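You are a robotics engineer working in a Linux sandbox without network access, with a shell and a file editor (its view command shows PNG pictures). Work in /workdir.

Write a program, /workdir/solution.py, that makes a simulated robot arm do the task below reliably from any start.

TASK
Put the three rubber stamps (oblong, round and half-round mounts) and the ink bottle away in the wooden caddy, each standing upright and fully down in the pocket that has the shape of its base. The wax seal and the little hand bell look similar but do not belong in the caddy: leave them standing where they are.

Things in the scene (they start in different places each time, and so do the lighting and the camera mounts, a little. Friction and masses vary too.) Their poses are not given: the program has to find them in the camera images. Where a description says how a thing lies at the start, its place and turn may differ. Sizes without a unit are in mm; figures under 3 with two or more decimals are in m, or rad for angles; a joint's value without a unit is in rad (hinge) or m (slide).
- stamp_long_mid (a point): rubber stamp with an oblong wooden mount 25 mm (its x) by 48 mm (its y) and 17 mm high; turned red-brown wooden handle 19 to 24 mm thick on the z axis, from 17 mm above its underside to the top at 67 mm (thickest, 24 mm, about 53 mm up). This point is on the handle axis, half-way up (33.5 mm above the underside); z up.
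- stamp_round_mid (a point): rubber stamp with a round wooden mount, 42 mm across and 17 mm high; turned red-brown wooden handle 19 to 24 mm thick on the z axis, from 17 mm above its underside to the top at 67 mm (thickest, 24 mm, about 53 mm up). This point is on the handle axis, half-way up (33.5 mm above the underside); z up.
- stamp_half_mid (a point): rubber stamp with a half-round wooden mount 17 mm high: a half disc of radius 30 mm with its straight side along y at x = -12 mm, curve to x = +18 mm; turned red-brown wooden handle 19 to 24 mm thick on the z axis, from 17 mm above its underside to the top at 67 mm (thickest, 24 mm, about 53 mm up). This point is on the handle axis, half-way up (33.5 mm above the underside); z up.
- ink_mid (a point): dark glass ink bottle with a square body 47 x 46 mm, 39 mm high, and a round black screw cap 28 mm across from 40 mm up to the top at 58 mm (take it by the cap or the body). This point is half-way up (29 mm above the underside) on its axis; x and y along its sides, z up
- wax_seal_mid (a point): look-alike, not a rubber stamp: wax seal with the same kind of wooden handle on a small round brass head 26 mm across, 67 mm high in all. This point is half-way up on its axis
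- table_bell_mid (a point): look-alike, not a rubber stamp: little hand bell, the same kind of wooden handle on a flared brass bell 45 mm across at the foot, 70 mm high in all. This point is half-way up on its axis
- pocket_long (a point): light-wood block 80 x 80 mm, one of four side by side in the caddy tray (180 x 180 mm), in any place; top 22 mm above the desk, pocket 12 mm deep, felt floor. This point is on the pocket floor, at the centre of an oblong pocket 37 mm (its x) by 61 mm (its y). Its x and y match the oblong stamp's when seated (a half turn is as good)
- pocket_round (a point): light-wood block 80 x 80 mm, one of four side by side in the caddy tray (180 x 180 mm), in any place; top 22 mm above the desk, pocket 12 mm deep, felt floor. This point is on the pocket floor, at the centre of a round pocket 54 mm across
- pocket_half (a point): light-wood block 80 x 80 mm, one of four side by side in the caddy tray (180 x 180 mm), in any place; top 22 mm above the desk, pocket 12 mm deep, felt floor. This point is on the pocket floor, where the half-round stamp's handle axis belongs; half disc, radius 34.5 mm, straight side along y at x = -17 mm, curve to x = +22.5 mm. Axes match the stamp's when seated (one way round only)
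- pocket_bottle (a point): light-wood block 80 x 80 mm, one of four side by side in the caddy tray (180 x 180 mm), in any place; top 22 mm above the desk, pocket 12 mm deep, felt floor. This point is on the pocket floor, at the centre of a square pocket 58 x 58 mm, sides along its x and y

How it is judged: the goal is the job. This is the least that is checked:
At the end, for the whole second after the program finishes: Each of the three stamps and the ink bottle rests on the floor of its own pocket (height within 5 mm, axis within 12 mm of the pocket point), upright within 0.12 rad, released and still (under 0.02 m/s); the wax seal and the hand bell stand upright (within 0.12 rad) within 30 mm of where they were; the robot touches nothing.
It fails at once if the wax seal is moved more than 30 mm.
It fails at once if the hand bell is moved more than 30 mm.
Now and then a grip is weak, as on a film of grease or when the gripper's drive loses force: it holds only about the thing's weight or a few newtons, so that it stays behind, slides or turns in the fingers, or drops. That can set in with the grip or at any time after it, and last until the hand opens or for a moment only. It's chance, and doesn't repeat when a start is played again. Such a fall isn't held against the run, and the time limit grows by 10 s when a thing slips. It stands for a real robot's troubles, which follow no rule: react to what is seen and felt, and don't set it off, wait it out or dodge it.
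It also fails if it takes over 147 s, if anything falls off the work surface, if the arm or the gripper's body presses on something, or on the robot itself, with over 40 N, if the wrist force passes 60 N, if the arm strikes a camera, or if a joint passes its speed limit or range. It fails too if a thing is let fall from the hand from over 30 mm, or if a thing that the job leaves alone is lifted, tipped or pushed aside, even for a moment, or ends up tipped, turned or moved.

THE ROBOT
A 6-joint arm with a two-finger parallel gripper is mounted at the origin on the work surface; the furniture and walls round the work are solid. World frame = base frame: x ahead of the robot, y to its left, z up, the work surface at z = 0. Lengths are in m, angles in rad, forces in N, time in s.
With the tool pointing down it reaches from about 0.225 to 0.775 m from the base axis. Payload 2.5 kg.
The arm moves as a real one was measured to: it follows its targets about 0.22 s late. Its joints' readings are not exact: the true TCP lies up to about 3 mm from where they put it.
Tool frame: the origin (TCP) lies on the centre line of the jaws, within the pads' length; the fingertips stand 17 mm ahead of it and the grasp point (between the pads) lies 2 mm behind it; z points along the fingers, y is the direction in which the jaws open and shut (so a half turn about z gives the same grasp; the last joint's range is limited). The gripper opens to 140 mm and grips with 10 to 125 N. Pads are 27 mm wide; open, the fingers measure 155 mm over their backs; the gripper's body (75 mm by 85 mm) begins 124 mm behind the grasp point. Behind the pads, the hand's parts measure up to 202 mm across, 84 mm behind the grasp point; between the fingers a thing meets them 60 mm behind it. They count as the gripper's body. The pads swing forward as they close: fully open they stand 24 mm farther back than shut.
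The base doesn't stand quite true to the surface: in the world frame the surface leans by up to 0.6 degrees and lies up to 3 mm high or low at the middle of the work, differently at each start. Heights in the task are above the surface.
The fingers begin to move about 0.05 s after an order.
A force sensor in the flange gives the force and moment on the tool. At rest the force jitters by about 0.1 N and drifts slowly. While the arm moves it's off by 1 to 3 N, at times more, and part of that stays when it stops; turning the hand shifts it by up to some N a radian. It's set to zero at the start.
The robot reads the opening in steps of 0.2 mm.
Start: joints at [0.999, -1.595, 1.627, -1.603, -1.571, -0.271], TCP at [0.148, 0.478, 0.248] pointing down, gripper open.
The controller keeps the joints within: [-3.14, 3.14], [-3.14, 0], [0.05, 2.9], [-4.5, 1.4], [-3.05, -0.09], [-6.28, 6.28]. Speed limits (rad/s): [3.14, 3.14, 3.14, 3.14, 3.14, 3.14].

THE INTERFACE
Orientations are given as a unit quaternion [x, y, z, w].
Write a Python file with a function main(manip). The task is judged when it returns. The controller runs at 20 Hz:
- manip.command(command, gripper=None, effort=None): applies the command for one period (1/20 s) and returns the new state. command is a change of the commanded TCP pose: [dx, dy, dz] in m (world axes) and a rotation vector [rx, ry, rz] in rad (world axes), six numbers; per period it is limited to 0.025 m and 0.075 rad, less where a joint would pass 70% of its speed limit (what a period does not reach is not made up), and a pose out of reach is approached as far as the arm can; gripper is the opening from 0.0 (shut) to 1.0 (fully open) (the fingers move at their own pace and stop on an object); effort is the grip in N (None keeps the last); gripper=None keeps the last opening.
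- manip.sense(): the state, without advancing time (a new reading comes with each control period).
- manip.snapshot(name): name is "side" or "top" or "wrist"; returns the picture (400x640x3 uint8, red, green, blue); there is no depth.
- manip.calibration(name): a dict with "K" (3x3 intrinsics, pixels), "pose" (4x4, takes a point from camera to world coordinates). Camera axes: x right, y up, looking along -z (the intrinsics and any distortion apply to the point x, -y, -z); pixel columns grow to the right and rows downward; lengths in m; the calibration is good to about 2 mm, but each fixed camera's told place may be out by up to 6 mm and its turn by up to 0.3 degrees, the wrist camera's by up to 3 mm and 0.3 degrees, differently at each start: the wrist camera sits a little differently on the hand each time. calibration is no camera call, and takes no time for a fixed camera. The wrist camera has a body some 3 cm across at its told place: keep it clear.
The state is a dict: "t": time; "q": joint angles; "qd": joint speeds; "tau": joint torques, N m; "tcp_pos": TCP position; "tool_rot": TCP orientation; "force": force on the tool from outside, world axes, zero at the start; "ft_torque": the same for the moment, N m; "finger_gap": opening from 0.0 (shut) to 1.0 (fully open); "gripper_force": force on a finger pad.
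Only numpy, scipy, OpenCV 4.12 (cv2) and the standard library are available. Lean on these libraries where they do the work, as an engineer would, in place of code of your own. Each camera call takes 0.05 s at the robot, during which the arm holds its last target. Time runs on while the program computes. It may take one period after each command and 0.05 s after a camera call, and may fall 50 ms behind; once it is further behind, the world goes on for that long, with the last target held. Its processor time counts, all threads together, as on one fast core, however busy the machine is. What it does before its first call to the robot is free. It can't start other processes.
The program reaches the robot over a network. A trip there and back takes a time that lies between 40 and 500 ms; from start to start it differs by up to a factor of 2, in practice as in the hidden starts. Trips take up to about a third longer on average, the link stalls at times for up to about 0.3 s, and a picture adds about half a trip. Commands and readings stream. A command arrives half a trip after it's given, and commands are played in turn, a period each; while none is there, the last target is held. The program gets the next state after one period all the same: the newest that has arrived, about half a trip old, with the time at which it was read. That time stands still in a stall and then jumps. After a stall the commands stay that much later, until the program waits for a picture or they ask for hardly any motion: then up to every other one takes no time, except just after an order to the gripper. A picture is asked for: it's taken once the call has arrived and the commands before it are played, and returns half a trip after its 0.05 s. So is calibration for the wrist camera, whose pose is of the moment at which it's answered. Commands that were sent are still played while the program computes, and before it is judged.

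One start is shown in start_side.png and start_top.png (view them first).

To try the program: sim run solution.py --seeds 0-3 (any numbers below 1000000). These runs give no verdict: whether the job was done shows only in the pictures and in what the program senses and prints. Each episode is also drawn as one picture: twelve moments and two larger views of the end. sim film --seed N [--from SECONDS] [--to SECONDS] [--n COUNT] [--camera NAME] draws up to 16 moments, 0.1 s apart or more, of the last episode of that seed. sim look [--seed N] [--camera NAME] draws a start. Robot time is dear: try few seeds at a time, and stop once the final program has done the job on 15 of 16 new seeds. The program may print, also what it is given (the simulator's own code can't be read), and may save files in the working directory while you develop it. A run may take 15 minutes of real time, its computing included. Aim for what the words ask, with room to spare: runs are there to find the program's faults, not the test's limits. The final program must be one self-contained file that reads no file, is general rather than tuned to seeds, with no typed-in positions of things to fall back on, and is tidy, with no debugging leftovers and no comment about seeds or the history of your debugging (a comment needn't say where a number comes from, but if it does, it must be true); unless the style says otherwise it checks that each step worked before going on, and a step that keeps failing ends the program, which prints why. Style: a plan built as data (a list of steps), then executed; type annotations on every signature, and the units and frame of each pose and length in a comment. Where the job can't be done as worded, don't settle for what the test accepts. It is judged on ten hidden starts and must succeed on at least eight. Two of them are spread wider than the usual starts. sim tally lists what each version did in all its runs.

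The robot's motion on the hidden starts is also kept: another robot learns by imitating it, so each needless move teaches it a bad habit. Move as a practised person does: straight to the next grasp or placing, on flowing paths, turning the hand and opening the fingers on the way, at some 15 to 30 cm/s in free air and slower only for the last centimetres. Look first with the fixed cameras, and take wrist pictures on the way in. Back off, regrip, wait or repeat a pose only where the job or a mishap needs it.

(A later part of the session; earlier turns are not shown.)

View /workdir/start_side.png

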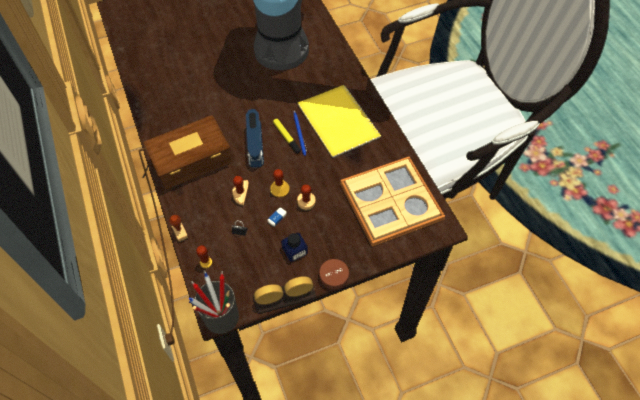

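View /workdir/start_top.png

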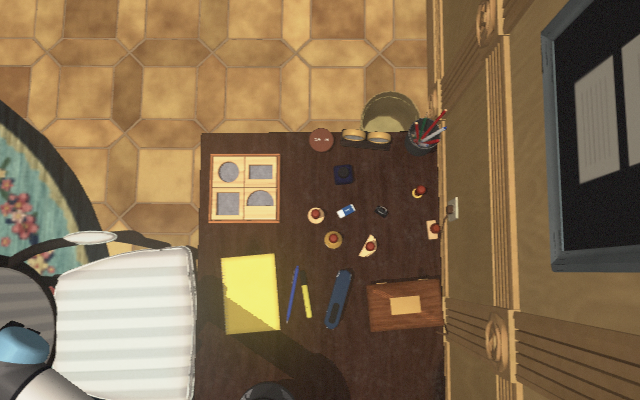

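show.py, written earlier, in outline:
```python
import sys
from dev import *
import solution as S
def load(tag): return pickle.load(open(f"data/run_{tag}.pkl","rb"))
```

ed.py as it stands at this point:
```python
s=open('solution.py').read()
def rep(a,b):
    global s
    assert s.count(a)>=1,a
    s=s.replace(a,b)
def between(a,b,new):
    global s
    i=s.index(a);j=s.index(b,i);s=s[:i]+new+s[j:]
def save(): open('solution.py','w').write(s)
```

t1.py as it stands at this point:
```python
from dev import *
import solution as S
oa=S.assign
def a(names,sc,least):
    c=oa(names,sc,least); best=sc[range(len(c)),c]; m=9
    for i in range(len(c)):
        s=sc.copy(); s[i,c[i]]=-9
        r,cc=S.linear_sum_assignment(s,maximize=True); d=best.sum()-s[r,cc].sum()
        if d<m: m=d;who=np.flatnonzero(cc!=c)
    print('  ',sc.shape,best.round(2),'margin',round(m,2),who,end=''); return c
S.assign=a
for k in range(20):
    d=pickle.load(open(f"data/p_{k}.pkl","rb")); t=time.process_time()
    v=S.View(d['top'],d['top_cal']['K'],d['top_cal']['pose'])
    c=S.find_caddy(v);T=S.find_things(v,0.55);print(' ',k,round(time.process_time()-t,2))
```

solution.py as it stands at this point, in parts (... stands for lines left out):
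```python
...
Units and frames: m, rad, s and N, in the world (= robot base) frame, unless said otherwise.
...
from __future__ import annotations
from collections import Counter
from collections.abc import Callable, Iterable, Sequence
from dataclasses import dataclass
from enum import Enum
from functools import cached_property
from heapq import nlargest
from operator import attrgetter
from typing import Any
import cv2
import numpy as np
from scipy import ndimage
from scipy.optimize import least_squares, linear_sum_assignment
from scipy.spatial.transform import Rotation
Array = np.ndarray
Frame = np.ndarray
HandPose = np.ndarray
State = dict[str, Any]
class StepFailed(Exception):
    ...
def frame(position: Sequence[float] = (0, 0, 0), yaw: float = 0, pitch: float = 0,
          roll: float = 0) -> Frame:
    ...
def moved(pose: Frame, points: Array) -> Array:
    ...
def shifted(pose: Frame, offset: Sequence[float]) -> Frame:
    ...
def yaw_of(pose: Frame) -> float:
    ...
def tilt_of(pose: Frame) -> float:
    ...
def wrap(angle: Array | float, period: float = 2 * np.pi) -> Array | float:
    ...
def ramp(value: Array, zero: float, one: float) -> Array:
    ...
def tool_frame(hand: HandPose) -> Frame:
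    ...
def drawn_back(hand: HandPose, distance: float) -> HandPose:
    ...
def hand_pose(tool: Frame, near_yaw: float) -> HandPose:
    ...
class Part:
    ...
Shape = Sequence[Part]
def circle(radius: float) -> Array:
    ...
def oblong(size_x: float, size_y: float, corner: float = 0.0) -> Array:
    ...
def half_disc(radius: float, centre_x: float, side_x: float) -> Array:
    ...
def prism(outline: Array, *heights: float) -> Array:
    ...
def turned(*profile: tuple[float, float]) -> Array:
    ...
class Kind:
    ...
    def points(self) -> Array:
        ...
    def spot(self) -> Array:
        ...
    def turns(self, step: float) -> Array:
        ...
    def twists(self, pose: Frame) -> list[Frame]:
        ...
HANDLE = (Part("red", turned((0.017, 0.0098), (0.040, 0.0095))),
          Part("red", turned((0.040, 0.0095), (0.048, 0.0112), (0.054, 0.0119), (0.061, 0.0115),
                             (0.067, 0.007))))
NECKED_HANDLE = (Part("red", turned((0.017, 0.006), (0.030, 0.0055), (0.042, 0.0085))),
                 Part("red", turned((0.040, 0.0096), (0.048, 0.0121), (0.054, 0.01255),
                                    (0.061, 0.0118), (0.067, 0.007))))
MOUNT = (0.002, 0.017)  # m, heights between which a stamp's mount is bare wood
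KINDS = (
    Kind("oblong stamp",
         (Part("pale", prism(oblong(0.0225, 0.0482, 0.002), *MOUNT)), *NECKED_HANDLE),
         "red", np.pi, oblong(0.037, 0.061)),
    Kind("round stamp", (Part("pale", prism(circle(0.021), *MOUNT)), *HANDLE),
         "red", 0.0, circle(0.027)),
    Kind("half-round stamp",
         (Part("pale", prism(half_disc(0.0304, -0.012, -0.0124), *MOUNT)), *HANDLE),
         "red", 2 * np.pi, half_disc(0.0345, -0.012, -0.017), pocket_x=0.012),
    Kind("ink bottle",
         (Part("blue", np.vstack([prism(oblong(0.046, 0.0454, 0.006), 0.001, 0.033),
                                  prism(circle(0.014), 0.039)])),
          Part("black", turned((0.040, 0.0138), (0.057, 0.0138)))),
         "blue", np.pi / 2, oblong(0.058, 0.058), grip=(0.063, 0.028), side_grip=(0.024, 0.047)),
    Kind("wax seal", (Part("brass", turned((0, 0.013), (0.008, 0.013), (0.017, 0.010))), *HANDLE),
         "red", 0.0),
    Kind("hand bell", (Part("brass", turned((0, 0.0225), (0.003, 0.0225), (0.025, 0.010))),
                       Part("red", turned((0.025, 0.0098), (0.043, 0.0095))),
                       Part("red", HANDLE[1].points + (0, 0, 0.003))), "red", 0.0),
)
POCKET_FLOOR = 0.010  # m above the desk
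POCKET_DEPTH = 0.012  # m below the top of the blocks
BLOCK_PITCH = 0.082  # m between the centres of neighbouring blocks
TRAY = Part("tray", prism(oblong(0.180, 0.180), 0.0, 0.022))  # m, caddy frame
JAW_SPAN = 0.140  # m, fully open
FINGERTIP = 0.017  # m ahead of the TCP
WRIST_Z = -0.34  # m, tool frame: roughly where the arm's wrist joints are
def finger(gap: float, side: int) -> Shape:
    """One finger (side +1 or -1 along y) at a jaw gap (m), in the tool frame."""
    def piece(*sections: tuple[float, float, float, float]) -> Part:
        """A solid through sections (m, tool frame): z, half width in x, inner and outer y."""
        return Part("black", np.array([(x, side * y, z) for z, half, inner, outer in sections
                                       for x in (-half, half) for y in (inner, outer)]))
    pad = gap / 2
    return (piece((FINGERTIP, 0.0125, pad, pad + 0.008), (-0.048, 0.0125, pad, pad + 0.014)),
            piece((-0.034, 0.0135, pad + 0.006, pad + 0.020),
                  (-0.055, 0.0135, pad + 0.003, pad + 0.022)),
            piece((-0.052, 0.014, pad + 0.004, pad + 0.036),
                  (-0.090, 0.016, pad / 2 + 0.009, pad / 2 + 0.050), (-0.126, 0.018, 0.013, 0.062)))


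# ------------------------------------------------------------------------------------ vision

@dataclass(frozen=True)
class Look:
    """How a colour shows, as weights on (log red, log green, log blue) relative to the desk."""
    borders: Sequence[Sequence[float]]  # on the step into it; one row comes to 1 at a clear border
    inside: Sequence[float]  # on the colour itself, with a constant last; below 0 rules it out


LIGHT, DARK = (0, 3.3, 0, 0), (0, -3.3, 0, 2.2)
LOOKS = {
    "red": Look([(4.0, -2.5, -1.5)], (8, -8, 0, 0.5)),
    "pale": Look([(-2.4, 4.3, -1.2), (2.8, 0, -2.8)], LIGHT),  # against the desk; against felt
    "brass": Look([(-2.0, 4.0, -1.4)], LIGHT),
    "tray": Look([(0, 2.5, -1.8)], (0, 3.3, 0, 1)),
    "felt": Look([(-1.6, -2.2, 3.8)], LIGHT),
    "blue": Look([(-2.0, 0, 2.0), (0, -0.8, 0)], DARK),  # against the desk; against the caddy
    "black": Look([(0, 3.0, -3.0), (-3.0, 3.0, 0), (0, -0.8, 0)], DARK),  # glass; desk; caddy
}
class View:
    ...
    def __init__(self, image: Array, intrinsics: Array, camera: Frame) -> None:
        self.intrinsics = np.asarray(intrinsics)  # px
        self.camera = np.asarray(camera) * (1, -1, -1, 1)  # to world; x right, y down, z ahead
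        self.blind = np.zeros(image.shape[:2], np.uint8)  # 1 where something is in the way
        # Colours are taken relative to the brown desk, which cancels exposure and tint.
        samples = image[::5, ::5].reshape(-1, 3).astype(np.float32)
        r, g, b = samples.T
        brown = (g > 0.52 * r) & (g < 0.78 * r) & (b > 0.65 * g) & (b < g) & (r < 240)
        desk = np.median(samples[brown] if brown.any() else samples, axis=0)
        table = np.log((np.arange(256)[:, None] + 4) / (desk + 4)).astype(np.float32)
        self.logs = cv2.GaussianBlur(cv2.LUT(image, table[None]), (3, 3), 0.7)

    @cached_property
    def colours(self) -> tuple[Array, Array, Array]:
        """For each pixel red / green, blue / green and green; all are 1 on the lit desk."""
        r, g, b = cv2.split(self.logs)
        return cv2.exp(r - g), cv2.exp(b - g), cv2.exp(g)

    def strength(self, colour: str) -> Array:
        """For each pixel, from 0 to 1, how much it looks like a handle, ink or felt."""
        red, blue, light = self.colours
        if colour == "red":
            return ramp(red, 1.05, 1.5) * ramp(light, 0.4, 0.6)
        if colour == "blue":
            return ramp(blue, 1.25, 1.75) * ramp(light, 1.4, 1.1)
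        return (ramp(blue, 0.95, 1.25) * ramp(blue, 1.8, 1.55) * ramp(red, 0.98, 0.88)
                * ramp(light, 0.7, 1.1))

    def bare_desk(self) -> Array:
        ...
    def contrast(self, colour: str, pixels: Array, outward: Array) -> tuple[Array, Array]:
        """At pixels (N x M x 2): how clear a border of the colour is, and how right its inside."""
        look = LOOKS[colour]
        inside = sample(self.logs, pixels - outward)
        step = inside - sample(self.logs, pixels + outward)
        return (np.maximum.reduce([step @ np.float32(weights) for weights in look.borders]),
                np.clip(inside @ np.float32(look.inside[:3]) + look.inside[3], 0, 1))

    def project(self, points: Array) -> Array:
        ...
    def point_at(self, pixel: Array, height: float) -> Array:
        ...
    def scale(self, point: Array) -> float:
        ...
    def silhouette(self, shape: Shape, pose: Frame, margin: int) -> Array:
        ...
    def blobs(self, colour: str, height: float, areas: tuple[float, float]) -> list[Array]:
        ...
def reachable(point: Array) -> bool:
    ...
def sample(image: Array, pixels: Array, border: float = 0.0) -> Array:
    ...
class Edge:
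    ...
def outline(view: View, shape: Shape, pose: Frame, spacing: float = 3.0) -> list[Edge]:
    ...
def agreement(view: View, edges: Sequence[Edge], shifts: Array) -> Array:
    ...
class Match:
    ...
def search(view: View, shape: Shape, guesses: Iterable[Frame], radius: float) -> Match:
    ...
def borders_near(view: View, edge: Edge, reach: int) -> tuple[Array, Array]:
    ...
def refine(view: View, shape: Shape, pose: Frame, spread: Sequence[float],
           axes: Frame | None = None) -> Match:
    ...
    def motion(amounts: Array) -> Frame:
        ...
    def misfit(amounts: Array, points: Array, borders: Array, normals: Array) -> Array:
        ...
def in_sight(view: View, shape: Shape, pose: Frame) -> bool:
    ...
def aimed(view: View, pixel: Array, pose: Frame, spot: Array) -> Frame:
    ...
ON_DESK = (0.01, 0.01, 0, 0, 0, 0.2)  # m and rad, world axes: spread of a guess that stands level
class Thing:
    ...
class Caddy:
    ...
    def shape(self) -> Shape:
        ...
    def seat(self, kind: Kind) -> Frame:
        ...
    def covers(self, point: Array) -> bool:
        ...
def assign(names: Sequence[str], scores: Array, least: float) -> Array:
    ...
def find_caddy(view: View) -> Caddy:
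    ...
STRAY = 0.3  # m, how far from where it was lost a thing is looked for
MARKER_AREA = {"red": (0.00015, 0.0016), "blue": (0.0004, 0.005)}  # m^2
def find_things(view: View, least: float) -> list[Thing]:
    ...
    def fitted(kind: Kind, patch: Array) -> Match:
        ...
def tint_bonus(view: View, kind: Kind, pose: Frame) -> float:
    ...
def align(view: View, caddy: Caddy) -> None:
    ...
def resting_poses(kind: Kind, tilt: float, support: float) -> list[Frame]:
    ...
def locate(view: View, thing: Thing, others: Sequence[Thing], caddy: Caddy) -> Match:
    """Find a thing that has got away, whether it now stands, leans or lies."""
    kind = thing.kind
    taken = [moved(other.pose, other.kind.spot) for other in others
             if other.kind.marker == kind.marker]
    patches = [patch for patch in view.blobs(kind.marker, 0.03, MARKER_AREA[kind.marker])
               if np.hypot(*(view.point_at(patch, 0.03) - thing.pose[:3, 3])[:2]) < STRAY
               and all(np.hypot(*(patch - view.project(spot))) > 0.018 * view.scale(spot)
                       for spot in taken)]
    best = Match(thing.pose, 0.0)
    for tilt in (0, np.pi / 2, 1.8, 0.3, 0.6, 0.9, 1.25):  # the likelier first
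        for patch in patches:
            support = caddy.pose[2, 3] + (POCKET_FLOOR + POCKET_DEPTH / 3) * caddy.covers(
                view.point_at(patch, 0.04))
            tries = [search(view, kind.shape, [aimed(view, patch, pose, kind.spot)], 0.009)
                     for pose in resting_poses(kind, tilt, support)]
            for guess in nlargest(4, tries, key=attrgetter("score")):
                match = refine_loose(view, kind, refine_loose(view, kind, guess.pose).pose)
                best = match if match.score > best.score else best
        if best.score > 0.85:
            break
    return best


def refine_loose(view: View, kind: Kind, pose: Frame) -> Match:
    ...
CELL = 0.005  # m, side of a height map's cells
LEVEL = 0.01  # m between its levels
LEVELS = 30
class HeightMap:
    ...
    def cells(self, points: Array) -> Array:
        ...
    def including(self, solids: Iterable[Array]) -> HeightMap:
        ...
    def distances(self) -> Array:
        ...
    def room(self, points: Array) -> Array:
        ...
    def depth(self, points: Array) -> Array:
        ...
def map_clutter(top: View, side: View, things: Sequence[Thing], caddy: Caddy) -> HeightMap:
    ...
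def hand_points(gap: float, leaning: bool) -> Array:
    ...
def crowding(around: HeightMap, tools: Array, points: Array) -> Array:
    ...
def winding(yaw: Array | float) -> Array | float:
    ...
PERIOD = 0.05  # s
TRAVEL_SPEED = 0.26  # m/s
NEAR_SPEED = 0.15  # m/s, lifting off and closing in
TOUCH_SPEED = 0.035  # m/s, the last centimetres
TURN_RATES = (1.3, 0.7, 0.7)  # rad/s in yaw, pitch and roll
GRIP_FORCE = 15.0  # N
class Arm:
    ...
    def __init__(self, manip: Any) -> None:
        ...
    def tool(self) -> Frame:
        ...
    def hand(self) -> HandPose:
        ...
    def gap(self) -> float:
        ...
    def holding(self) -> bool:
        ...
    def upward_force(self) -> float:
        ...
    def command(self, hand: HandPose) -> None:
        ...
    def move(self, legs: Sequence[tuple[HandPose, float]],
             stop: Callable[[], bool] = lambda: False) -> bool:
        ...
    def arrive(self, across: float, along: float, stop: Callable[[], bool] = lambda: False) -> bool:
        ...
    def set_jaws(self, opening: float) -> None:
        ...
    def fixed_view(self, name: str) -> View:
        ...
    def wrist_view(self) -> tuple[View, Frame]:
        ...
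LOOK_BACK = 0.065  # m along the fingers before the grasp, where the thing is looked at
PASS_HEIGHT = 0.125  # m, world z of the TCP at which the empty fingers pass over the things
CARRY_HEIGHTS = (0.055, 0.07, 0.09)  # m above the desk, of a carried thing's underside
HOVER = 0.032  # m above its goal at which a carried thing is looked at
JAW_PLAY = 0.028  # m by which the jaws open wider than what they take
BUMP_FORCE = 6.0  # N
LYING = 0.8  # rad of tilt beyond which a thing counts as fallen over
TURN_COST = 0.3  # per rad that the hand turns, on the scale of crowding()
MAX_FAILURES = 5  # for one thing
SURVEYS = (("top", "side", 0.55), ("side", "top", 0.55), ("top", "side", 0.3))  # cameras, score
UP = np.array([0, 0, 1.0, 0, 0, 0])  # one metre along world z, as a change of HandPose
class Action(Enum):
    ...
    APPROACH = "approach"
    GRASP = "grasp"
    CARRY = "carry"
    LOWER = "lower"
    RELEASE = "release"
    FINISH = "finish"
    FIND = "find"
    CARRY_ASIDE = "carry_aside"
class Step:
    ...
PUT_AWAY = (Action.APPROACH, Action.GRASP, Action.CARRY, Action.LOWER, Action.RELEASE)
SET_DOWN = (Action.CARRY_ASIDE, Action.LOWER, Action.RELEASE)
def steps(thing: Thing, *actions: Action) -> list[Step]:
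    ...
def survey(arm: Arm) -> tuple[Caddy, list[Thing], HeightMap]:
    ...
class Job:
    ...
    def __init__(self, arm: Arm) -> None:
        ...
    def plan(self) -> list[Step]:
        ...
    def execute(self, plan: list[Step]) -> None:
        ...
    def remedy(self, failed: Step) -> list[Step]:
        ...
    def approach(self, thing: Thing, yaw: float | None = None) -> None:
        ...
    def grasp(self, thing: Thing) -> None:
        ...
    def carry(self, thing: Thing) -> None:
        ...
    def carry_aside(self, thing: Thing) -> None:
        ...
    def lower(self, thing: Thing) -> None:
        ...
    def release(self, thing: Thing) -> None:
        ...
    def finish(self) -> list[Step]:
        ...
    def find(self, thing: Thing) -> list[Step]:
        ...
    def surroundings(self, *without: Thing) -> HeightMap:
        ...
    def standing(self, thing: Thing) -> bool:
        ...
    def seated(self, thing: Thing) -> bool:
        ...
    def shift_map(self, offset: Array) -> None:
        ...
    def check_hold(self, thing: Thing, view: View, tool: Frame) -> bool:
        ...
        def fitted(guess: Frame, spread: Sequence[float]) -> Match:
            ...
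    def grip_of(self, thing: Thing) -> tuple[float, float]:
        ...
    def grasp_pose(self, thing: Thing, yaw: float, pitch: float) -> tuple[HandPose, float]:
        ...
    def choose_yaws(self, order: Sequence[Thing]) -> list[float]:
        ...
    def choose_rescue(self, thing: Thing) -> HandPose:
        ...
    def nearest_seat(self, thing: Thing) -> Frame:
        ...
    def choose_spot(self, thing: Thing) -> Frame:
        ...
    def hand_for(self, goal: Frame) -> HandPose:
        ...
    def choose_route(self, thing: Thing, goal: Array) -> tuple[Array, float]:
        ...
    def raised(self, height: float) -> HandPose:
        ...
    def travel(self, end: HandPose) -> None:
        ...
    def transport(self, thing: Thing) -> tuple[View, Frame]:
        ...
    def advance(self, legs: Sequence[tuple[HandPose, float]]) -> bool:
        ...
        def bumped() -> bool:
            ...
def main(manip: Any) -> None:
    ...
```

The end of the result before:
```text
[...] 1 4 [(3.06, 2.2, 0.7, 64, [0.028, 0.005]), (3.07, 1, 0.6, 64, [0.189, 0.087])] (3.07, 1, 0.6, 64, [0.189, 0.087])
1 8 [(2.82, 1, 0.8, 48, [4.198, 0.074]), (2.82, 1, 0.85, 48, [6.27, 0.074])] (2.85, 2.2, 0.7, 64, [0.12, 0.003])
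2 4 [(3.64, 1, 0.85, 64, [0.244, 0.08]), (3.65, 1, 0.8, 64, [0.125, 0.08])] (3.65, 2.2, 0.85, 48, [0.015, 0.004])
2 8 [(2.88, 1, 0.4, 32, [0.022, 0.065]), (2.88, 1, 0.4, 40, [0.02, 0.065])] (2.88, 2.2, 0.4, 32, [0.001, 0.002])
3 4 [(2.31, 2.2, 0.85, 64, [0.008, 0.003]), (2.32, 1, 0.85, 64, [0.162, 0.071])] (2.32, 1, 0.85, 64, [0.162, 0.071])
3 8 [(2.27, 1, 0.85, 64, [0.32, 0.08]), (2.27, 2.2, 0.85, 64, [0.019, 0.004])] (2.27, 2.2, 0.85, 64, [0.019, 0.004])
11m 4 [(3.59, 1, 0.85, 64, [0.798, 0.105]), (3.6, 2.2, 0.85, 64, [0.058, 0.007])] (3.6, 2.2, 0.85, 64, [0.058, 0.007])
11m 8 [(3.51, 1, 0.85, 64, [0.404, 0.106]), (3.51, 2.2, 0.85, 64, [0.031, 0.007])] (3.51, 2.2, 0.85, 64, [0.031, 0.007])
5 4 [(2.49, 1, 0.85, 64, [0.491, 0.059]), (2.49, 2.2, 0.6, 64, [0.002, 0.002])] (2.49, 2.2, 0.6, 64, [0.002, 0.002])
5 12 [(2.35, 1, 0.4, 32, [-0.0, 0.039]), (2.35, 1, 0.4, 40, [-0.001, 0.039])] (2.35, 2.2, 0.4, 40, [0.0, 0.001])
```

```bash
cd /workdir && cat > t7.py <<'E'
from show import *
def deglare(im,black,sig=30,frac=.5,q=.1):
    lut=((np.arange(256)/255)**2.2).astype('f4')
    lin=cv2.LUT(im,lut)
    small=cv2.resize(lin,None,fx=1/8,fy=1/8,interpolation=cv2.INTER_AREA)
    peak=np.quantile(small,.995)
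    halo=cv2.GaussianBlur(np.maximum(small-frac*peak,0),(0,0),sig/8)
    m=cv2.resize(black.astype('f4'),None,fx=1/8,fy=1/8,interpolation=cv2.INTER_AREA)>.99
    y=small[m];x=halo[m];y=y-np.quantile(y,.1,axis=0)
    use=x>0.02*peak
    k=np.quantile(y[use]/x[use],q) if use.sum()>10 else 0
    k=max(k,0)
    out=np.maximum(lin-k*cv2.resize(halo,(640,400)),0.15*lin)
    return np.uint8(np.rint(255*out**(1/2.2))),k
def fm(p):
    v=S.View(p['im'],p['K'],p['cam']); st=p['after']
    T=np.eye(4);T[:3,:3]=S.Rotation.from_quat(st['tool_rot']).as_matrix();T[:3,3]=st['tcp_pos']
    m=v.silhouette(S.finger(st['finger_gap']*.14,1)+S.finger(st['finger_gap']*.14,-1),T,0)
    return m
if __name__=='__main__':
  I=[]
  for tag in '103r 16 1 2 3 5 11m'.split():
    L=load(tag);s=tag+': '
    for i,p in enumerate(L['pics'][:33]):
        if p['name']!='wrist': continue
        out,k=deglare(p['im'],fm(p),q=.2); s+=f'{k:.2f} '
        if (tag,i) in (('103r',4),('103r',16),('103r',29),('103r',32),('16',8),('16',16),('16',18),('1',8)): I+=[p['im'],out]
    print(s)
  grid(I,4,'pics/z.png')
E
python3 t7.py
```

View /workdir/pics/z.png

```text
103r: 0.00 0.00 0.02 0.01 0.01 0.00 0.01 0.03 0.13 3.65 0.10 0.10 1.13 1.94 0.19 0.19 0.02 0.02 0.03 0.01 0.14 0.02 0.01 0.03 0.01 0.14 0.11 0.05 0.05 0.17 
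16: 0.13 0.32 0.79 0.65 0.23 1.35 1.10 1.02 0.64 1.24 0.84 0.75 0.00 0.37 0.36 0.79 0.13 
1: 3.98 0.01 0.00 0.01 0.00 0.33 0.36 0.21 0.15 0.52 0.19 0.61 0.00 1.67 0.06 0.12 0.03 0.06 
2: 1.05 0.11 0.03 0.04 0.10 0.09 0.01 0.01 0.19 0.00 0.07 0.06 0.21 0.23 0.03 0.02 0.06 
3: 1.51 0.01 0.00 0.00 0.00 0.01 0.00 0.00 0.00 0.00 0.00 0.40 0.01 0.00 0.00 0.00 0.00 
5: 0.00 0.00 0.00 0.00 0.11 0.05 0.00 0.00 0.00 0.00 0.00 0.00 0.00 0.01 0.00 0.00 0.00 
11m: 0.00 1.06 0.09 0.05 0.80 0.57 0.08 0.06 0.38 0.48 0.29 0.57 0.53 0.62 0.00 0.00 0.36 0.45 0.04 0.05 0.07 0.11 0.04 0.04 0.05
```

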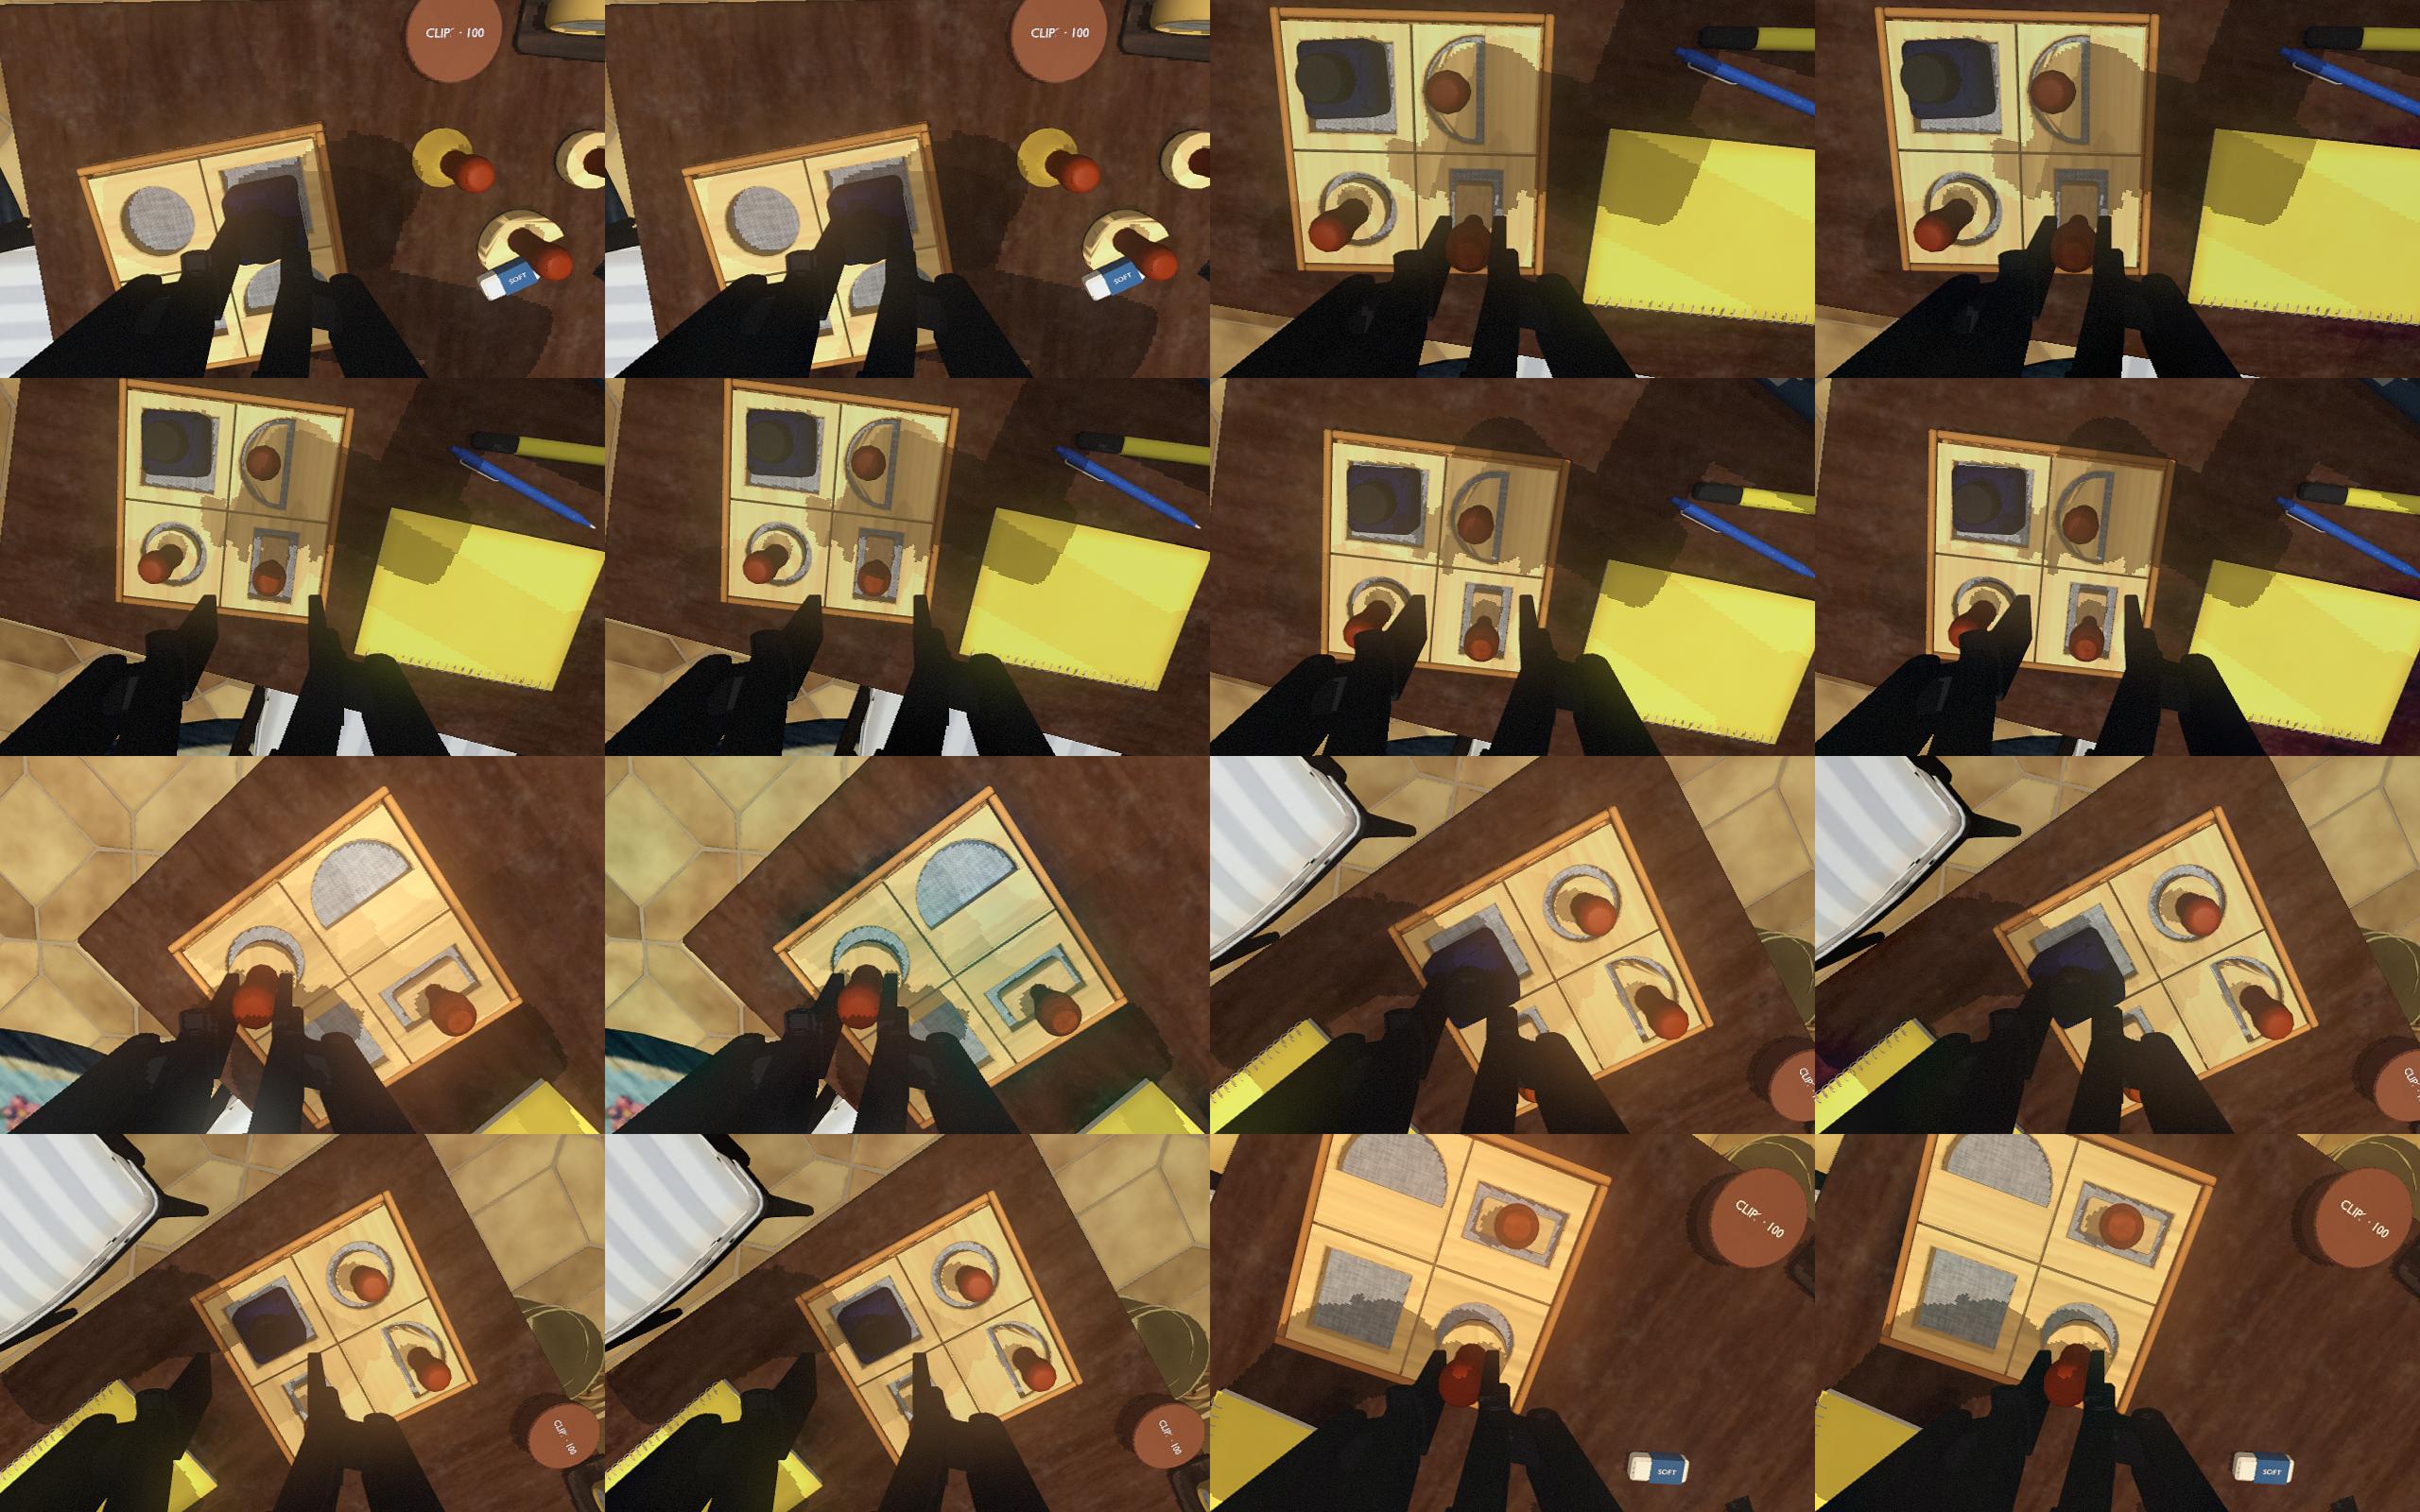

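```bash
cd /workdir && cat > t8.py <<'E'
from show import *
np.set_printoptions(precision=2)
for tag in '103r 16 1 5'.split():
    L=load(tag); seen=set()
    for f in L['fits']:
        if f['step'][:5] not in('carry','relea') or f['pic'] in seen or f['shape'][0][0]=='tray': continue
        seen.add(f['pic']);p,v=view(L,f);sh=[S.Part(*x) for x in f['shape']]
        gl=cv2.GaussianBlur(np.float32(v.colours[2]>2),(0,0),30)
        s=f"{tag} {f['pic']} {f['step'][:14]} {f['score']:.2f} "
        for e in S.outline(v,sh,f['pose']):
            ok=S.sample(v.blind,e.pixels[None],1)[0]==0
            if ok.sum()<3: continue
            px=e.pixels[ok][:,None];n=e.normals[ok][:,None]*max(1.2,.0013*v.scale(e.points[0]))
            ins=np.median(S.sample(v.logs,px-n)[:,0],axis=0); b,i=v.contrast(e.colour,px,n)
            s+=f"| {e.colour} rg {ins[0]-ins[1]:.2f} g {ins[1]:.2f} bg {ins[2]-ins[1]:.2f} bord {np.median(b):.2f} in {i.mean():.2f} gl {S.sample(gl,px).mean():.2f} "
        print(s)
L=load('103r');p=L['pics'][29];v=S.View(p['im'],p['K'],p['cam']);gl=cv2.GaussianBlur(np.float32(v.colours[2]>2),(0,0),30)
for n,(x,y) in dict(knob=(278,90),knobedge=(265,90),shadewood=(335,100),litwood=(200,160),felt=(307,90),desk=(60,100),deskbeside=(375,60),deskb2=(112,120),bottle=(205,60),cap=(180,65)).items():
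    l=v.logs[y-2:y+3,x-2:x+3].mean((0,1));print(n,round(l[0]-l[1],2),round(l[1],2),round(l[2]-l[1],2),gl[y,x].round(2))
E
python3 t8.py
```

```text
103r 4 carry ink bott 0.63 | blue rg -0.10 g -0.09 bg 0.17 bord 0.54 in 1.00 gl 0.36 | black rg -0.19 g -0.17 bg 0.02 bord 0.96 in 1.00 gl 0.25 
103r 5 release ink bo 0.75 | blue rg -0.14 g 0.02 bg 0.14 bord 0.74 in 0.99 gl 0.39 | black rg -0.14 g -0.16 bg -0.02 bord 1.04 in 1.00 gl 0.29 
103r 8 carry half-rou 0.79 | pale rg -0.20 g 0.74 bg -0.17 bord 1.38 in 1.00 gl 0.51 | red rg 0.03 g -0.01 bg -0.22 bord 1.11 in 0.77 gl 0.44 | red rg 0.25 g -0.23 bg -0.30 bord 2.82 in 0.97 gl 0.24 
103r 9 release half-r 0.77 | pale rg -0.20 g 0.76 bg -0.16 bord 1.30 in 1.00 gl 0.55 | red rg 0.01 g 0.02 bg -0.24 bord 1.08 in 0.61 gl 0.54 | red rg 0.09 g 0.01 bg -0.27 bord 1.80 in 0.91 gl 0.52 
103r 12 carry round st 0.98 | pale rg -0.16 g 0.55 bg -0.13 bord 1.33 in 1.00 gl 0.55 | red rg 0.08 g -0.04 bg -0.23 bord 1.21 in 1.00 gl 0.41 | red rg 0.24 g -0.24 bg -0.32 bord 2.01 in 1.00 gl 0.20 
103r 13 release round  0.92 | pale rg -0.18 g 0.69 bg -0.14 bord 1.33 in 0.99 gl 0.57 | red rg 0.04 g -0.00 bg -0.21 bord 1.09 in 0.79 gl 0.52 | red rg 0.12 g -0.00 bg -0.27 bord 1.92 in 0.97 gl 0.47 
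103r 16 carry oblong s 0.62 | pale rg -0.20 g 0.73 bg -0.13 bord 1.44 in 1.00 gl 0.65 | red rg -0.06 g 0.03 bg -0.18 bord 0.79 in 0.04 gl 0.49 | red rg 0.20 g -0.35 bg -0.28 bord 1.03 in 0.82 gl 0.20 
103r 17 carry oblong s 0.63 | pale rg -0.21 g 0.74 bg -0.13 bord 1.47 in 1.00 gl 0.65 | red rg -0.05 g 0.01 bg -0.21 bord 0.85 in 0.11 gl 0.49 | red rg 0.19 g -0.35 bg -0.30 bord 1.10 in 0.81 gl 0.20 
103r 18 carry_aside ob 0.98 | pale rg -0.20 g 0.64 bg -0.06 bord 0.97 in 1.00 gl 0.11 | red rg 0.19 g -0.35 bg -0.11 bord 1.73 in 1.00 gl 0.11 | red rg 0.29 g -0.38 bg -0.14 bord 1.91 in 1.00 gl 0.03 
103r 19 release oblong 0.92 | pale rg -0.20 g 0.58 bg -0.03 bord 0.88 in 0.90 gl 0.10 | red rg 0.16 g -0.27 bg -0.16 bord 1.70 in 1.00 gl 0.11 | red rg 0.25 g -0.32 bg -0.14 bord 1.30 in 1.00 gl 0.03 
103r 22 carry oblong s 0.64 | pale rg -0.21 g 0.75 bg -0.13 bord 1.40 in 1.00 gl 0.65 | red rg -0.04 g 0.01 bg -0.20 bord 0.77 in 0.15 gl 0.49 | red rg 0.21 g -0.37 bg -0.29 bord 1.02 in 0.84 gl 0.19 
103r 23 carry_aside ob 0.96 | pale rg -0.21 g 0.67 bg -0.08 bord 0.95 in 1.00 gl 0.11 | red rg 0.18 g -0.37 bg -0.14 bord 1.72 in 1.00 gl 0.11 | red rg 0.27 g -0.37 bg -0.16 bord 2.06 in 1.00 gl 0.03 
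103r 24 release oblong 0.97 | pale rg -0.20 g 0.63 bg -0.05 bord 1.02 in 1.00 gl 0.09 | red rg 0.19 g -0.35 bg -0.11 bord 1.72 in 1.00 gl 0.09 | red rg 0.26 g -0.36 bg -0.14 bord 1.31 in 1.00 gl 0.02 
103r 27 carry oblong s 0.66 | pale rg -0.21 g 0.77 bg -0.14 bord 1.44 in 1.00 gl 0.67 | red rg -0.05 g 0.03 bg -0.25 bord 0.85 in 0.16 gl 0.51 | red rg 0.22 g -0.33 bg -0.22 bord 1.08 in 0.83 gl 0.19 
103r 28 release oblong 0.71 | pale rg -0.20 g 0.75 bg -0.11 bord 1.43 in 1.00 gl 0.67 | red rg -0.04 g 0.03 bg -0.15 bord 0.76 in 0.23 gl 0.59 | red rg 0.03 g 0.00 bg -0.22 bord 1.72 in 0.80 gl 0.46 
16 4 carry oblong s 0.77 | pale rg -0.19 g 0.69 bg -0.13 bord 1.60 in 1.00 gl 0.68 | red rg 0.01 g 0.06 bg -0.13 bord 1.01 in 0.57 gl 0.52 | red rg 0.17 g -0.01 bg -0.15 bord 1.45 in 1.00 gl 0.23 
16 5 release oblong 0.85 | pale rg -0.19 g 0.74 bg -0.15 bord 1.62 in 1.00 gl 0.67 | red rg -0.00 g 0.14 bg -0.19 bord 1.11 in 0.47 gl 0.62 | red rg 0.15 g 0.07 bg -0.24 bord 1.46 in 1.00 gl 0.42 
16 8 carry round st 0.99 | pale rg -0.16 g 0.66 bg -0.12 bord 1.46 in 0.97 gl 0.72 | red rg 0.15 g 0.08 bg -0.17 bord 1.74 in 1.00 gl 0.54 | red rg 0.27 g -0.09 bg -0.31 bord 1.75 in 1.00 gl 0.17 
16 9 release round  0.99 | pale rg -0.19 g 0.80 bg -0.15 bord 1.47 in 1.00 gl 0.66 | red rg 0.11 g 0.10 bg -0.20 bord 1.62 in 1.00 gl 0.61 | red rg 0.16 g -0.00 bg -0.25 bord 1.88 in 1.00 gl 0.43 
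16 12 carry half-rou 0.93 | pale rg -0.19 g 0.66 bg -0.13 bord 1.36 in 1.00 gl 0.67 | red rg 0.08 g -0.02 bg -0.18 bord 1.35 in 1.00 gl 0.49 | red rg 0.23 g -0.23 bg -0.24 bord 2.01 in 1.00 gl 0.27 
16 13 release half-r 0.89 | pale rg -0.20 g 0.68 bg -0.18 bord 1.52 in 1.00 gl 0.53 | red rg 0.08 g 0.02 bg -0.23 bord 1.29 in 0.99 gl 0.49 | red rg 0.14 g -0.07 bg -0.26 bord 1.56 in 1.00 gl 0.40 
16 16 carry ink bott 0.85 | blue rg -0.07 g -0.00 bg 0.17 bord 0.83 in 1.00 gl 0.43 | black rg -0.16 g -0.27 bg 0.01 bord 1.40 in 1.00 gl 0.19 
16 17 release ink bo 0.80 | blue rg -0.08 g -0.02 bg 0.11 bord 0.82 in 1.00 gl 0.43 | black rg -0.08 g -0.08 bg -0.07 bord 0.93 in 1.00 gl 0.31 
1 4 carry oblong s 0.94 | pale rg -0.18 g 0.71 bg -0.16 bord 1.38 in 1.00 gl 0.63 | red rg 0.21 g -0.14 bg -0.19 bord 1.62 in 1.00 gl 0.47 | red rg 0.35 g -0.34 bg -0.23 bord 2.76 in 1.00 gl 0.33 
1 5 release oblong 0.91 | pale rg -0.19 g 0.75 bg -0.18 bord 1.47 in 1.00 gl 0.65 | red rg 0.20 g -0.09 bg -0.25 bord 1.72 in 1.00 gl 0.63 | red rg 0.32 g -0.26 bg -0.27 bord 2.39 in 1.00 gl 0.57 
1 8 carry round st 1.00 | pale rg -0.17 g 0.82 bg -0.19 bord 1.47 in 0.97 gl 0.75 | red rg 0.28 g -0.15 bg -0.35 bord 2.27 in 1.00 gl 0.55 | red rg 0.52 g -0.45 bg -0.30 bord 3.14 in 1.00 gl 0.16 
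1 9 release round  1.00 | pale rg -0.20 g 0.86 bg -0.23 bord 1.63 in 0.98 gl 0.70 | red rg 0.24 g -0.10 bg -0.32 bord 2.10 in 1.00 gl 0.64 | red rg 0.48 g -0.39 bg -0.30 bord 3.08 in 1.00 gl 0.45 
1 12 carry half-rou 0.90 | pale rg -0.19 g 1.13 bg -0.19 bord 1.34 in 1.00 gl 0.80 | red rg 0.36 g -0.11 bg -0.29 bord 2.55 in 1.00 gl 0.54 | red rg 0.60 g -0.48 bg -0.30 bord 3.51 in 1.00 gl 0.12 
1 13 release half-r 0.95 | pale rg -0.19 g 1.05 bg -0.21 bord 1.40 in 1.00 gl 0.69 | red rg 0.30 g -0.01 bg -0.37 bord 2.34 in 1.00 gl 0.66 | red rg 0.51 g -0.20 bg -0.43 bord 3.29 in 1.00 gl 0.37 
1 16 carry ink bott 0.70 | blue rg 0.10 g 0.22 bg 0.09 bord 0.77 in 0.63 gl 0.53 | black rg -0.09 g -0.08 bg -0.02 bord 1.28 in 1.00 gl 0.30 
1 17 carry ink bott 0.47 | blue rg -0.34 g 0.79 bg 0.17 bord 0.15 in 0.30 gl 0.59 | black rg -0.21 g -0.22 bg 0.30 bord 0.95 in 0.94 gl 0.28 
1 18 release ink bo 0.94 | blue rg -0.10 g -0.09 bg 0.33 bord 1.00 in 0.84 gl 0.45 | black rg -0.15 g -0.28 bg 0.07 bord 1.38 in 1.00 gl 0.36 
5 4 carry half-rou 0.97 | pale rg -0.23 g 0.67 bg -0.16 bord 1.67 in 0.98 gl 0.66 | red rg 0.50 g -0.86 bg -0.33 bord 3.35 in 1.00 gl 0.46 | red rg 0.58 g -0.40 bg -0.46 bord 4.66 in 1.00 gl 0.16 
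5 5 release half-r 0.97 | pale rg -0.25 g 0.88 bg -0.17 bord 1.60 in 1.00 gl 0.57 | red rg 0.54 g -0.90 bg -0.34 bord 3.63 in 1.00 gl 0.54 | red rg 0.65 g -0.38 bg -0.47 bord 4.69 in 1.00 gl 0.46 
5 8 carry oblong s 1.00 | pale rg -0.10 g 0.99 bg -0.16 bord 1.71 in 1.00 gl 0.70 | red rg 0.48 g -0.60 bg -0.30 bord 2.46 in 1.00 gl 0.53 | red rg 0.51 g -0.37 bg -0.30 bord 3.97 in 1.00 gl 0.32 
5 9 release oblong 1.00 | pale rg -0.14 g 1.15 bg -0.19 bord 1.66 in 1.00 gl 0.75 | red rg 0.44 g -0.52 bg -0.36 bord 2.59 in 1.00 gl 0.68 | red rg 0.46 g -0.27 bg -0.35 bord 3.84 in 1.00 gl 0.58 
5 12 carry ink bott 0.97 | blue rg -0.66 g -1.12 bg 0.89 bord 1.78 in 1.00 gl 0.45 | black rg -0.50 g -0.98 bg 0.32 bord 1.73 in 1.00 gl 0.12 
5 13 release ink bo 1.00 | blue rg -0.68 g -0.86 bg 0.87 bord 1.75 in 1.00 gl 0.37 | black rg -0.44 g -0.86 bg 0.31 bord 1.84 in 1.00 gl 0.24 
5 16 carry round st 0.97 | pale rg -0.12 g 0.61 bg -0.18 bord 1.65 in 0.93 gl 0.67 | red rg 0.60 g -0.64 bg -0.38 bord 3.31 in 1.00 gl 0.50 | red rg 0.66 g -0.38 bg -0.24 bord 4.84 in 1.00 gl 0.30 
5 17 release round  0.98 | pale rg -0.16 g 1.00 bg -0.21 bord 1.57 in 1.00 gl 0.63 | red rg 0.60 g -0.65 bg -0.40 bord 3.68 in 1.00 gl 0.60 | red rg 0.67 g -0.31 bg -0.40 bord 4.45 in 1.00 gl 0.55 
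knob 0.07 0.44 -0.11 0.7
knobedge 0.01 0.35 -0.18 0.71
shadewood -0.2 0.98 -0.14 0.64
litwood -0.34 0.92 0.17 0.86
felt -0.27 0.7 0.04 0.71
desk -0.05 0.19 0.03 0.05
deskbeside -0.06 0.13 -0.09 0.28
deskb2 -0.08 0.3 -0.11 0.3
bottle -0.32 0.27 0.32 0.43
cap -0.31 0.32 0.05 0.36
```

```bash
cd /workdir && cp solution.py sol_old.py && cat > e4.py <<'E'
from ed import *
rep('''    inside: Sequence[float]  # on the colour itself, with a constant last; below 0 rules it out


LIGHT, DARK = (0, 3.3, 0, 0), (0, -3.3, 0, 2.2)
LOOKS = {
    "red": Look([(4.0, -2.5, -1.5)], (8, -8, 0, 0.5)),''','''    inside: Sequence[float]  # on the colour itself, on glare, and a constant; below 0 rules it out


LIGHT, DARK = (0, 3.3, 0, 0, 0), (0, -3.3, 0, 1.0, 2.2)
LOOKS = {
    "red": Look([(4.0, -2.5, -1.5)], (8, -8, 0, 2.0, 0.5)),''')
rep("(0, 3.3, 0, 1)),","(0, 3.3, 0, 0, 1)),")
rep('''        self.logs = cv2.GaussianBlur(cv2.LUT(image, table[None]), (3, 3), 0.7)
''','''        logs = cv2.GaussianBlur(cv2.LUT(image, table[None]), (3, 3), 0.7)
        # Glare washes out dark things in bright surroundings; this is the bright share around.
        self.glare = cv2.stackBlur(np.float32(logs[..., 1] > 0.7), (141, 141))
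        self.channels = cv2.merge([logs, self.glare])
''')
rep('''        r, g, b = cv2.split(self.logs)''','''        r, g, b, _ = cv2.split(self.channels)''')
rep('''            return ramp(red, 1.05, 1.5) * ramp(light, 0.4, 0.6)''','''            return ramp(red + 0.4 * self.glare ** 2, 1.05, 1.5) * ramp(light, 0.4, 0.6)''')
rep('''            return ramp(blue, 1.25, 1.75) * ramp(light, 1.4, 1.1)''','''            return ramp(blue + self.glare ** 2, 1.25, 1.75) * ramp(light - self.glare / 2, 1.4, 1.1)''')
rep('''        inside = sample(self.logs, pixels - outward)
        step = inside - sample(self.logs, pixels + outward)
        return (np.maximum.reduce([step @ np.float32(weights) for weights in look.borders]),
                np.clip(inside @ np.float32(look.inside[:3]) + look.inside[3], 0, 1))''','''        inside = sample(self.channels, pixels - outward)
        step = inside - sample(self.channels, pixels + outward)
        return (np.maximum.reduce([step @ np.float32([*weights, 0]) for weights in look.borders]),
                np.clip(inside @ np.float32(look.inside[:4]) + look.inside[4], 0, 1))''')
rep('''    best = Match(thing.pose, 0.0)
    for tilt in (0, np.pi / 2, 1.8, 0.3, 0.6, 0.9, 1.25):  # the likelier first
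''','''    in_pocket = search(view, kind.shape, kind.twists(caddy.seat(kind)), 0.008)
    best = refine_loose(view, kind, in_pocket.pose)
    for tilt in (0, np.pi / 2, 1.8, 0.3, 0.6, 0.9, 1.25):  # rad, the likelier first
''')
save()
E
python3 e4.py; python3 t1.py; cat > t9.py <<'E'
from show import *
import sol_old as O
for tag in '103r 16 1 2 3 5 11m'.split():
    L=load(tag); last={}
    for f in L['fits']:
        k=(f['pic'],f['shape'][0][0]=='tray')
        if f['step'][:4]!='find' and (k not in last or f['score']>last[k]['score']): last[k]=f
    s=tag+': '
    for f in last.values():
        p,v=view(L,f);o=O.View(p['im'],p['K'],p['cam']);o.blind=v.blind;sh=[S.Part(*x) for x in f['shape']]
        a=O.search(o,sh,[f['pose']],0).score;b=S.search(v,sh,[f['pose']],0).score
        if a<.9 and sh[0].colour!='tray':
            c=[q for q in sh if q.colour!='pale']
            s+=f"{f['step'][:9]} {a:.2f}>{b:.2f} ({O.search(o,c,[f['pose']],0).score:.2f}>{S.search(v,c,[f['pose']],0).score:.2f}); "
    print(s)
t=time.process_time();[S.View(p['im'],p['K'],p['cam']) for _ in range(10)];print((time.process_time()-t)/10)
t=time.process_time();[O.View(p['im'],p['K'],p['cam']) for _ in range(10)];print((time.process_time()-t)/10)
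print(v.glare.min(),v.glare.max())
E
python3 t9.py
```

```text
   (4, 9) [0.97 1.   1.   1.  ] margin 0.53 [0 2]   (5, 20) [0.97 1.07 1.05 0.94 1.06] margin 0.26 [0]   (1, 14) [0.99] margin 0.63 [0]  0 1.22
   (4, 9) [0.96 1.   0.99 0.96] margin 0.53 [0 2]   (5, 17) [1.06 1.04 1.04 0.95 0.98] margin 0.39 [1 4]   (1, 14) [0.94] margin 0.52 [0]  1 1.05
   (4, 13) [0.98 1.   0.99 0.95] margin 0.5 [0 2]   (5, 20) [1.08 1.1  1.09 0.95 1.01] margin 0.38 [0 2]   (1, 13) [0.94] margin 0.56 [0]  2 1.2
   (4, 10) [0.96 0.99 0.97 0.93] margin 0.57 [0 2]   (5, 18) [1.07 1.11 1.09 0.91 1.03] margin 0.39 [0]   (1, 12) [0.98] margin 0.66 [0]  3 1.03
   (4, 12) [0.93 0.99 0.97 0.94] margin 0.55 [0 2]   (5, 10) [1.1  1.14 1.08 1.02 1.09] margin 0.29 [0 2]   (1, 12) [0.95] margin 0.5 [0]  4 0.7
   (4, 10) [0.76 0.89 0.75 0.77] margin 0.43 [0 2]   (5, 13) [1.12 1.15 1.15 1.04 1.02] margin 0.38 [0 2]   (1, 14) [0.98] margin 0.56 [0]  5 0.85
   (4, 10) [0.87 0.99 0.92 0.81] margin 0.58 [0 2]   (5, 17) [1.13 1.12 1.1  0.75 0.87] margin 0.33 [3]   (1, 12) [0.85] margin 0.49 [0]  6 0.94
   (4, 9) [0.85 1.   0.9  0.85] margin 0.37 [0 2]   (5, 17) [1.03 1.09 1.1  0.99 1.08] margin 0.34 [0 2]   (1, 12) [0.95] margin 0.53 [0]  7 0.99
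   (4, 8) [0.69 0.9  0.85 0.79] margin 0.42 [0 2]   (5, 18) [1.08 1.11 1.09 1.04 1.09] margin 0.34 [0 2]   (1, 11) [0.96] margin 0.54 [0]  8 1.0
   (4, 7) [0.83 0.98 0.85 0.83] margin 0.44 [0 2]   (5, 19) [1.1  1.1  1.11 0.95 1.04] margin 0.42 [1]   (1, 13) [1.] margin 0.59 [0]  9 1.05
   (4, 10) [0.95 1.   0.96 0.96] margin 0.5 [0 2]   (5, 12) [1.09 1.09 1.1  1.   1.01] margin 0.43 [0 2]   (1, 12) [0.85] margin 0.56 [0]  10 0.79
   (4, 12) [0.96 1.   0.99 0.97] margin 0.5 [0 2]   (5, 21) [1.09 1.08 1.07 1.   1.06] margin 0.33 [0 2]   (1, 12) [0.94] margin 0.59 [0]  11 1.22
   (4, 10) [0.93 1.   0.93 0.88] margin 0.43 [0 2]   (5, 26) [1.11 1.12 1.09 0.93 1.03] margin 0.37 [0 2]   (1, 12) [0.97] margin 0.54 [0]  12 1.36
   (4, 10) [0.89 1.   0.94 0.9 ] margin 0.39 [0 2]   (5, 19) [1.08 1.14 1.09 0.85 0.94] margin 0.45 [0]   (1, 14) [0.88] margin 0.55 [0]  13 1.1
   (4, 7) [0.95 1.   0.97 0.95] margin 0.43 [0 2]   (5, 18) [1.01 1.06 1.07 1.07 1.08] margin 0.41 [1]   (1, 13) [0.96] margin 0.57 [0]  14 1.03
   (4, 10) [0.92 0.99 0.94 0.93] margin 0.56 [0 2]   (5, 11) [1.04 1.12 1.1  0.91 0.71] margin 0.4 [1 4]   (1, 14) [0.95] margin 0.67 [0]  15 0.77
   (4, 11) [0.96 1.   0.93 0.95] margin 0.42 [0 2]   (5, 17) [1.1  1.09 1.08 1.01 1.07] margin 0.37 [0 2]   (1, 11) [0.94] margin 0.52 [0]  16 1.07
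   (4, 9) [0.95 1.   0.98 0.92] margin 0.54 [0 2]   (5, 11) [1.05 1.12 1.06 0.91 0.99] margin 0.49 [2]   (1, 16) [0.8] margin 0.53 [0]  17 0.8
   (4, 12) [0.99 1.   0.99 0.96] margin 0.47 [0 2]   (5, 19) [1.06 1.07 1.06 1.03 1.05] margin 0.37 [0]   (1, 9) [0.93] margin 0.5 [0]  18 1.16
   (4, 8) [0.98 1.   0.99 0.98] margin 0.51 [0 2]   (5, 12) [1.09 1.14 1.1  0.97 0.95] margin 0.37 [0 2]   (1, 11) [0.89] margin 0.58 [0]  19 0.77
103r: carry ink 0.63>0.63 (0.63>0.63); release i 0.75>0.75 (0.75>0.75); carry hal 0.79>0.88 (0.82>0.99); release h 0.77>0.92 (0.76>1.00); carry obl 0.62>0.88 (0.31>0.78); carry obl 0.63>0.90 (0.32>0.82); carry obl 0.65>0.89 (0.36>0.80); carry obl 0.66>0.91 (0.38>0.84); release o 0.71>0.92 (0.53>0.87); 
16: carry obl 0.77>0.91 (0.73>0.94); release o 0.85>0.97 (0.78>0.98); release h 0.89>0.90 (1.00>1.00); carry ink 0.85>0.85 (0.85>0.85); release i 0.80>0.80 (0.80>0.80); 
1: grasp ink 0.85>0.86 (0.85>0.86); carry ink 0.42>0.42 (0.42>0.42); carry ink 0.68>0.68 (0.68>0.68); release i 0.85>0.86 (0.85>0.86); 
2: 
3: grasp ink 0.82>0.82 (0.82>0.82); carry ink 0.81>0.82 (0.81>0.82); release i 0.87>0.87 (0.87>0.87); 
5: 
11m: carry_asi 0.85>0.85 (0.99>0.99); carry hal 0.86>0.86 (1.00>1.00); 
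0.004133408599999999
0.0015420685999999683
7.786469e-05 1.0000011
```

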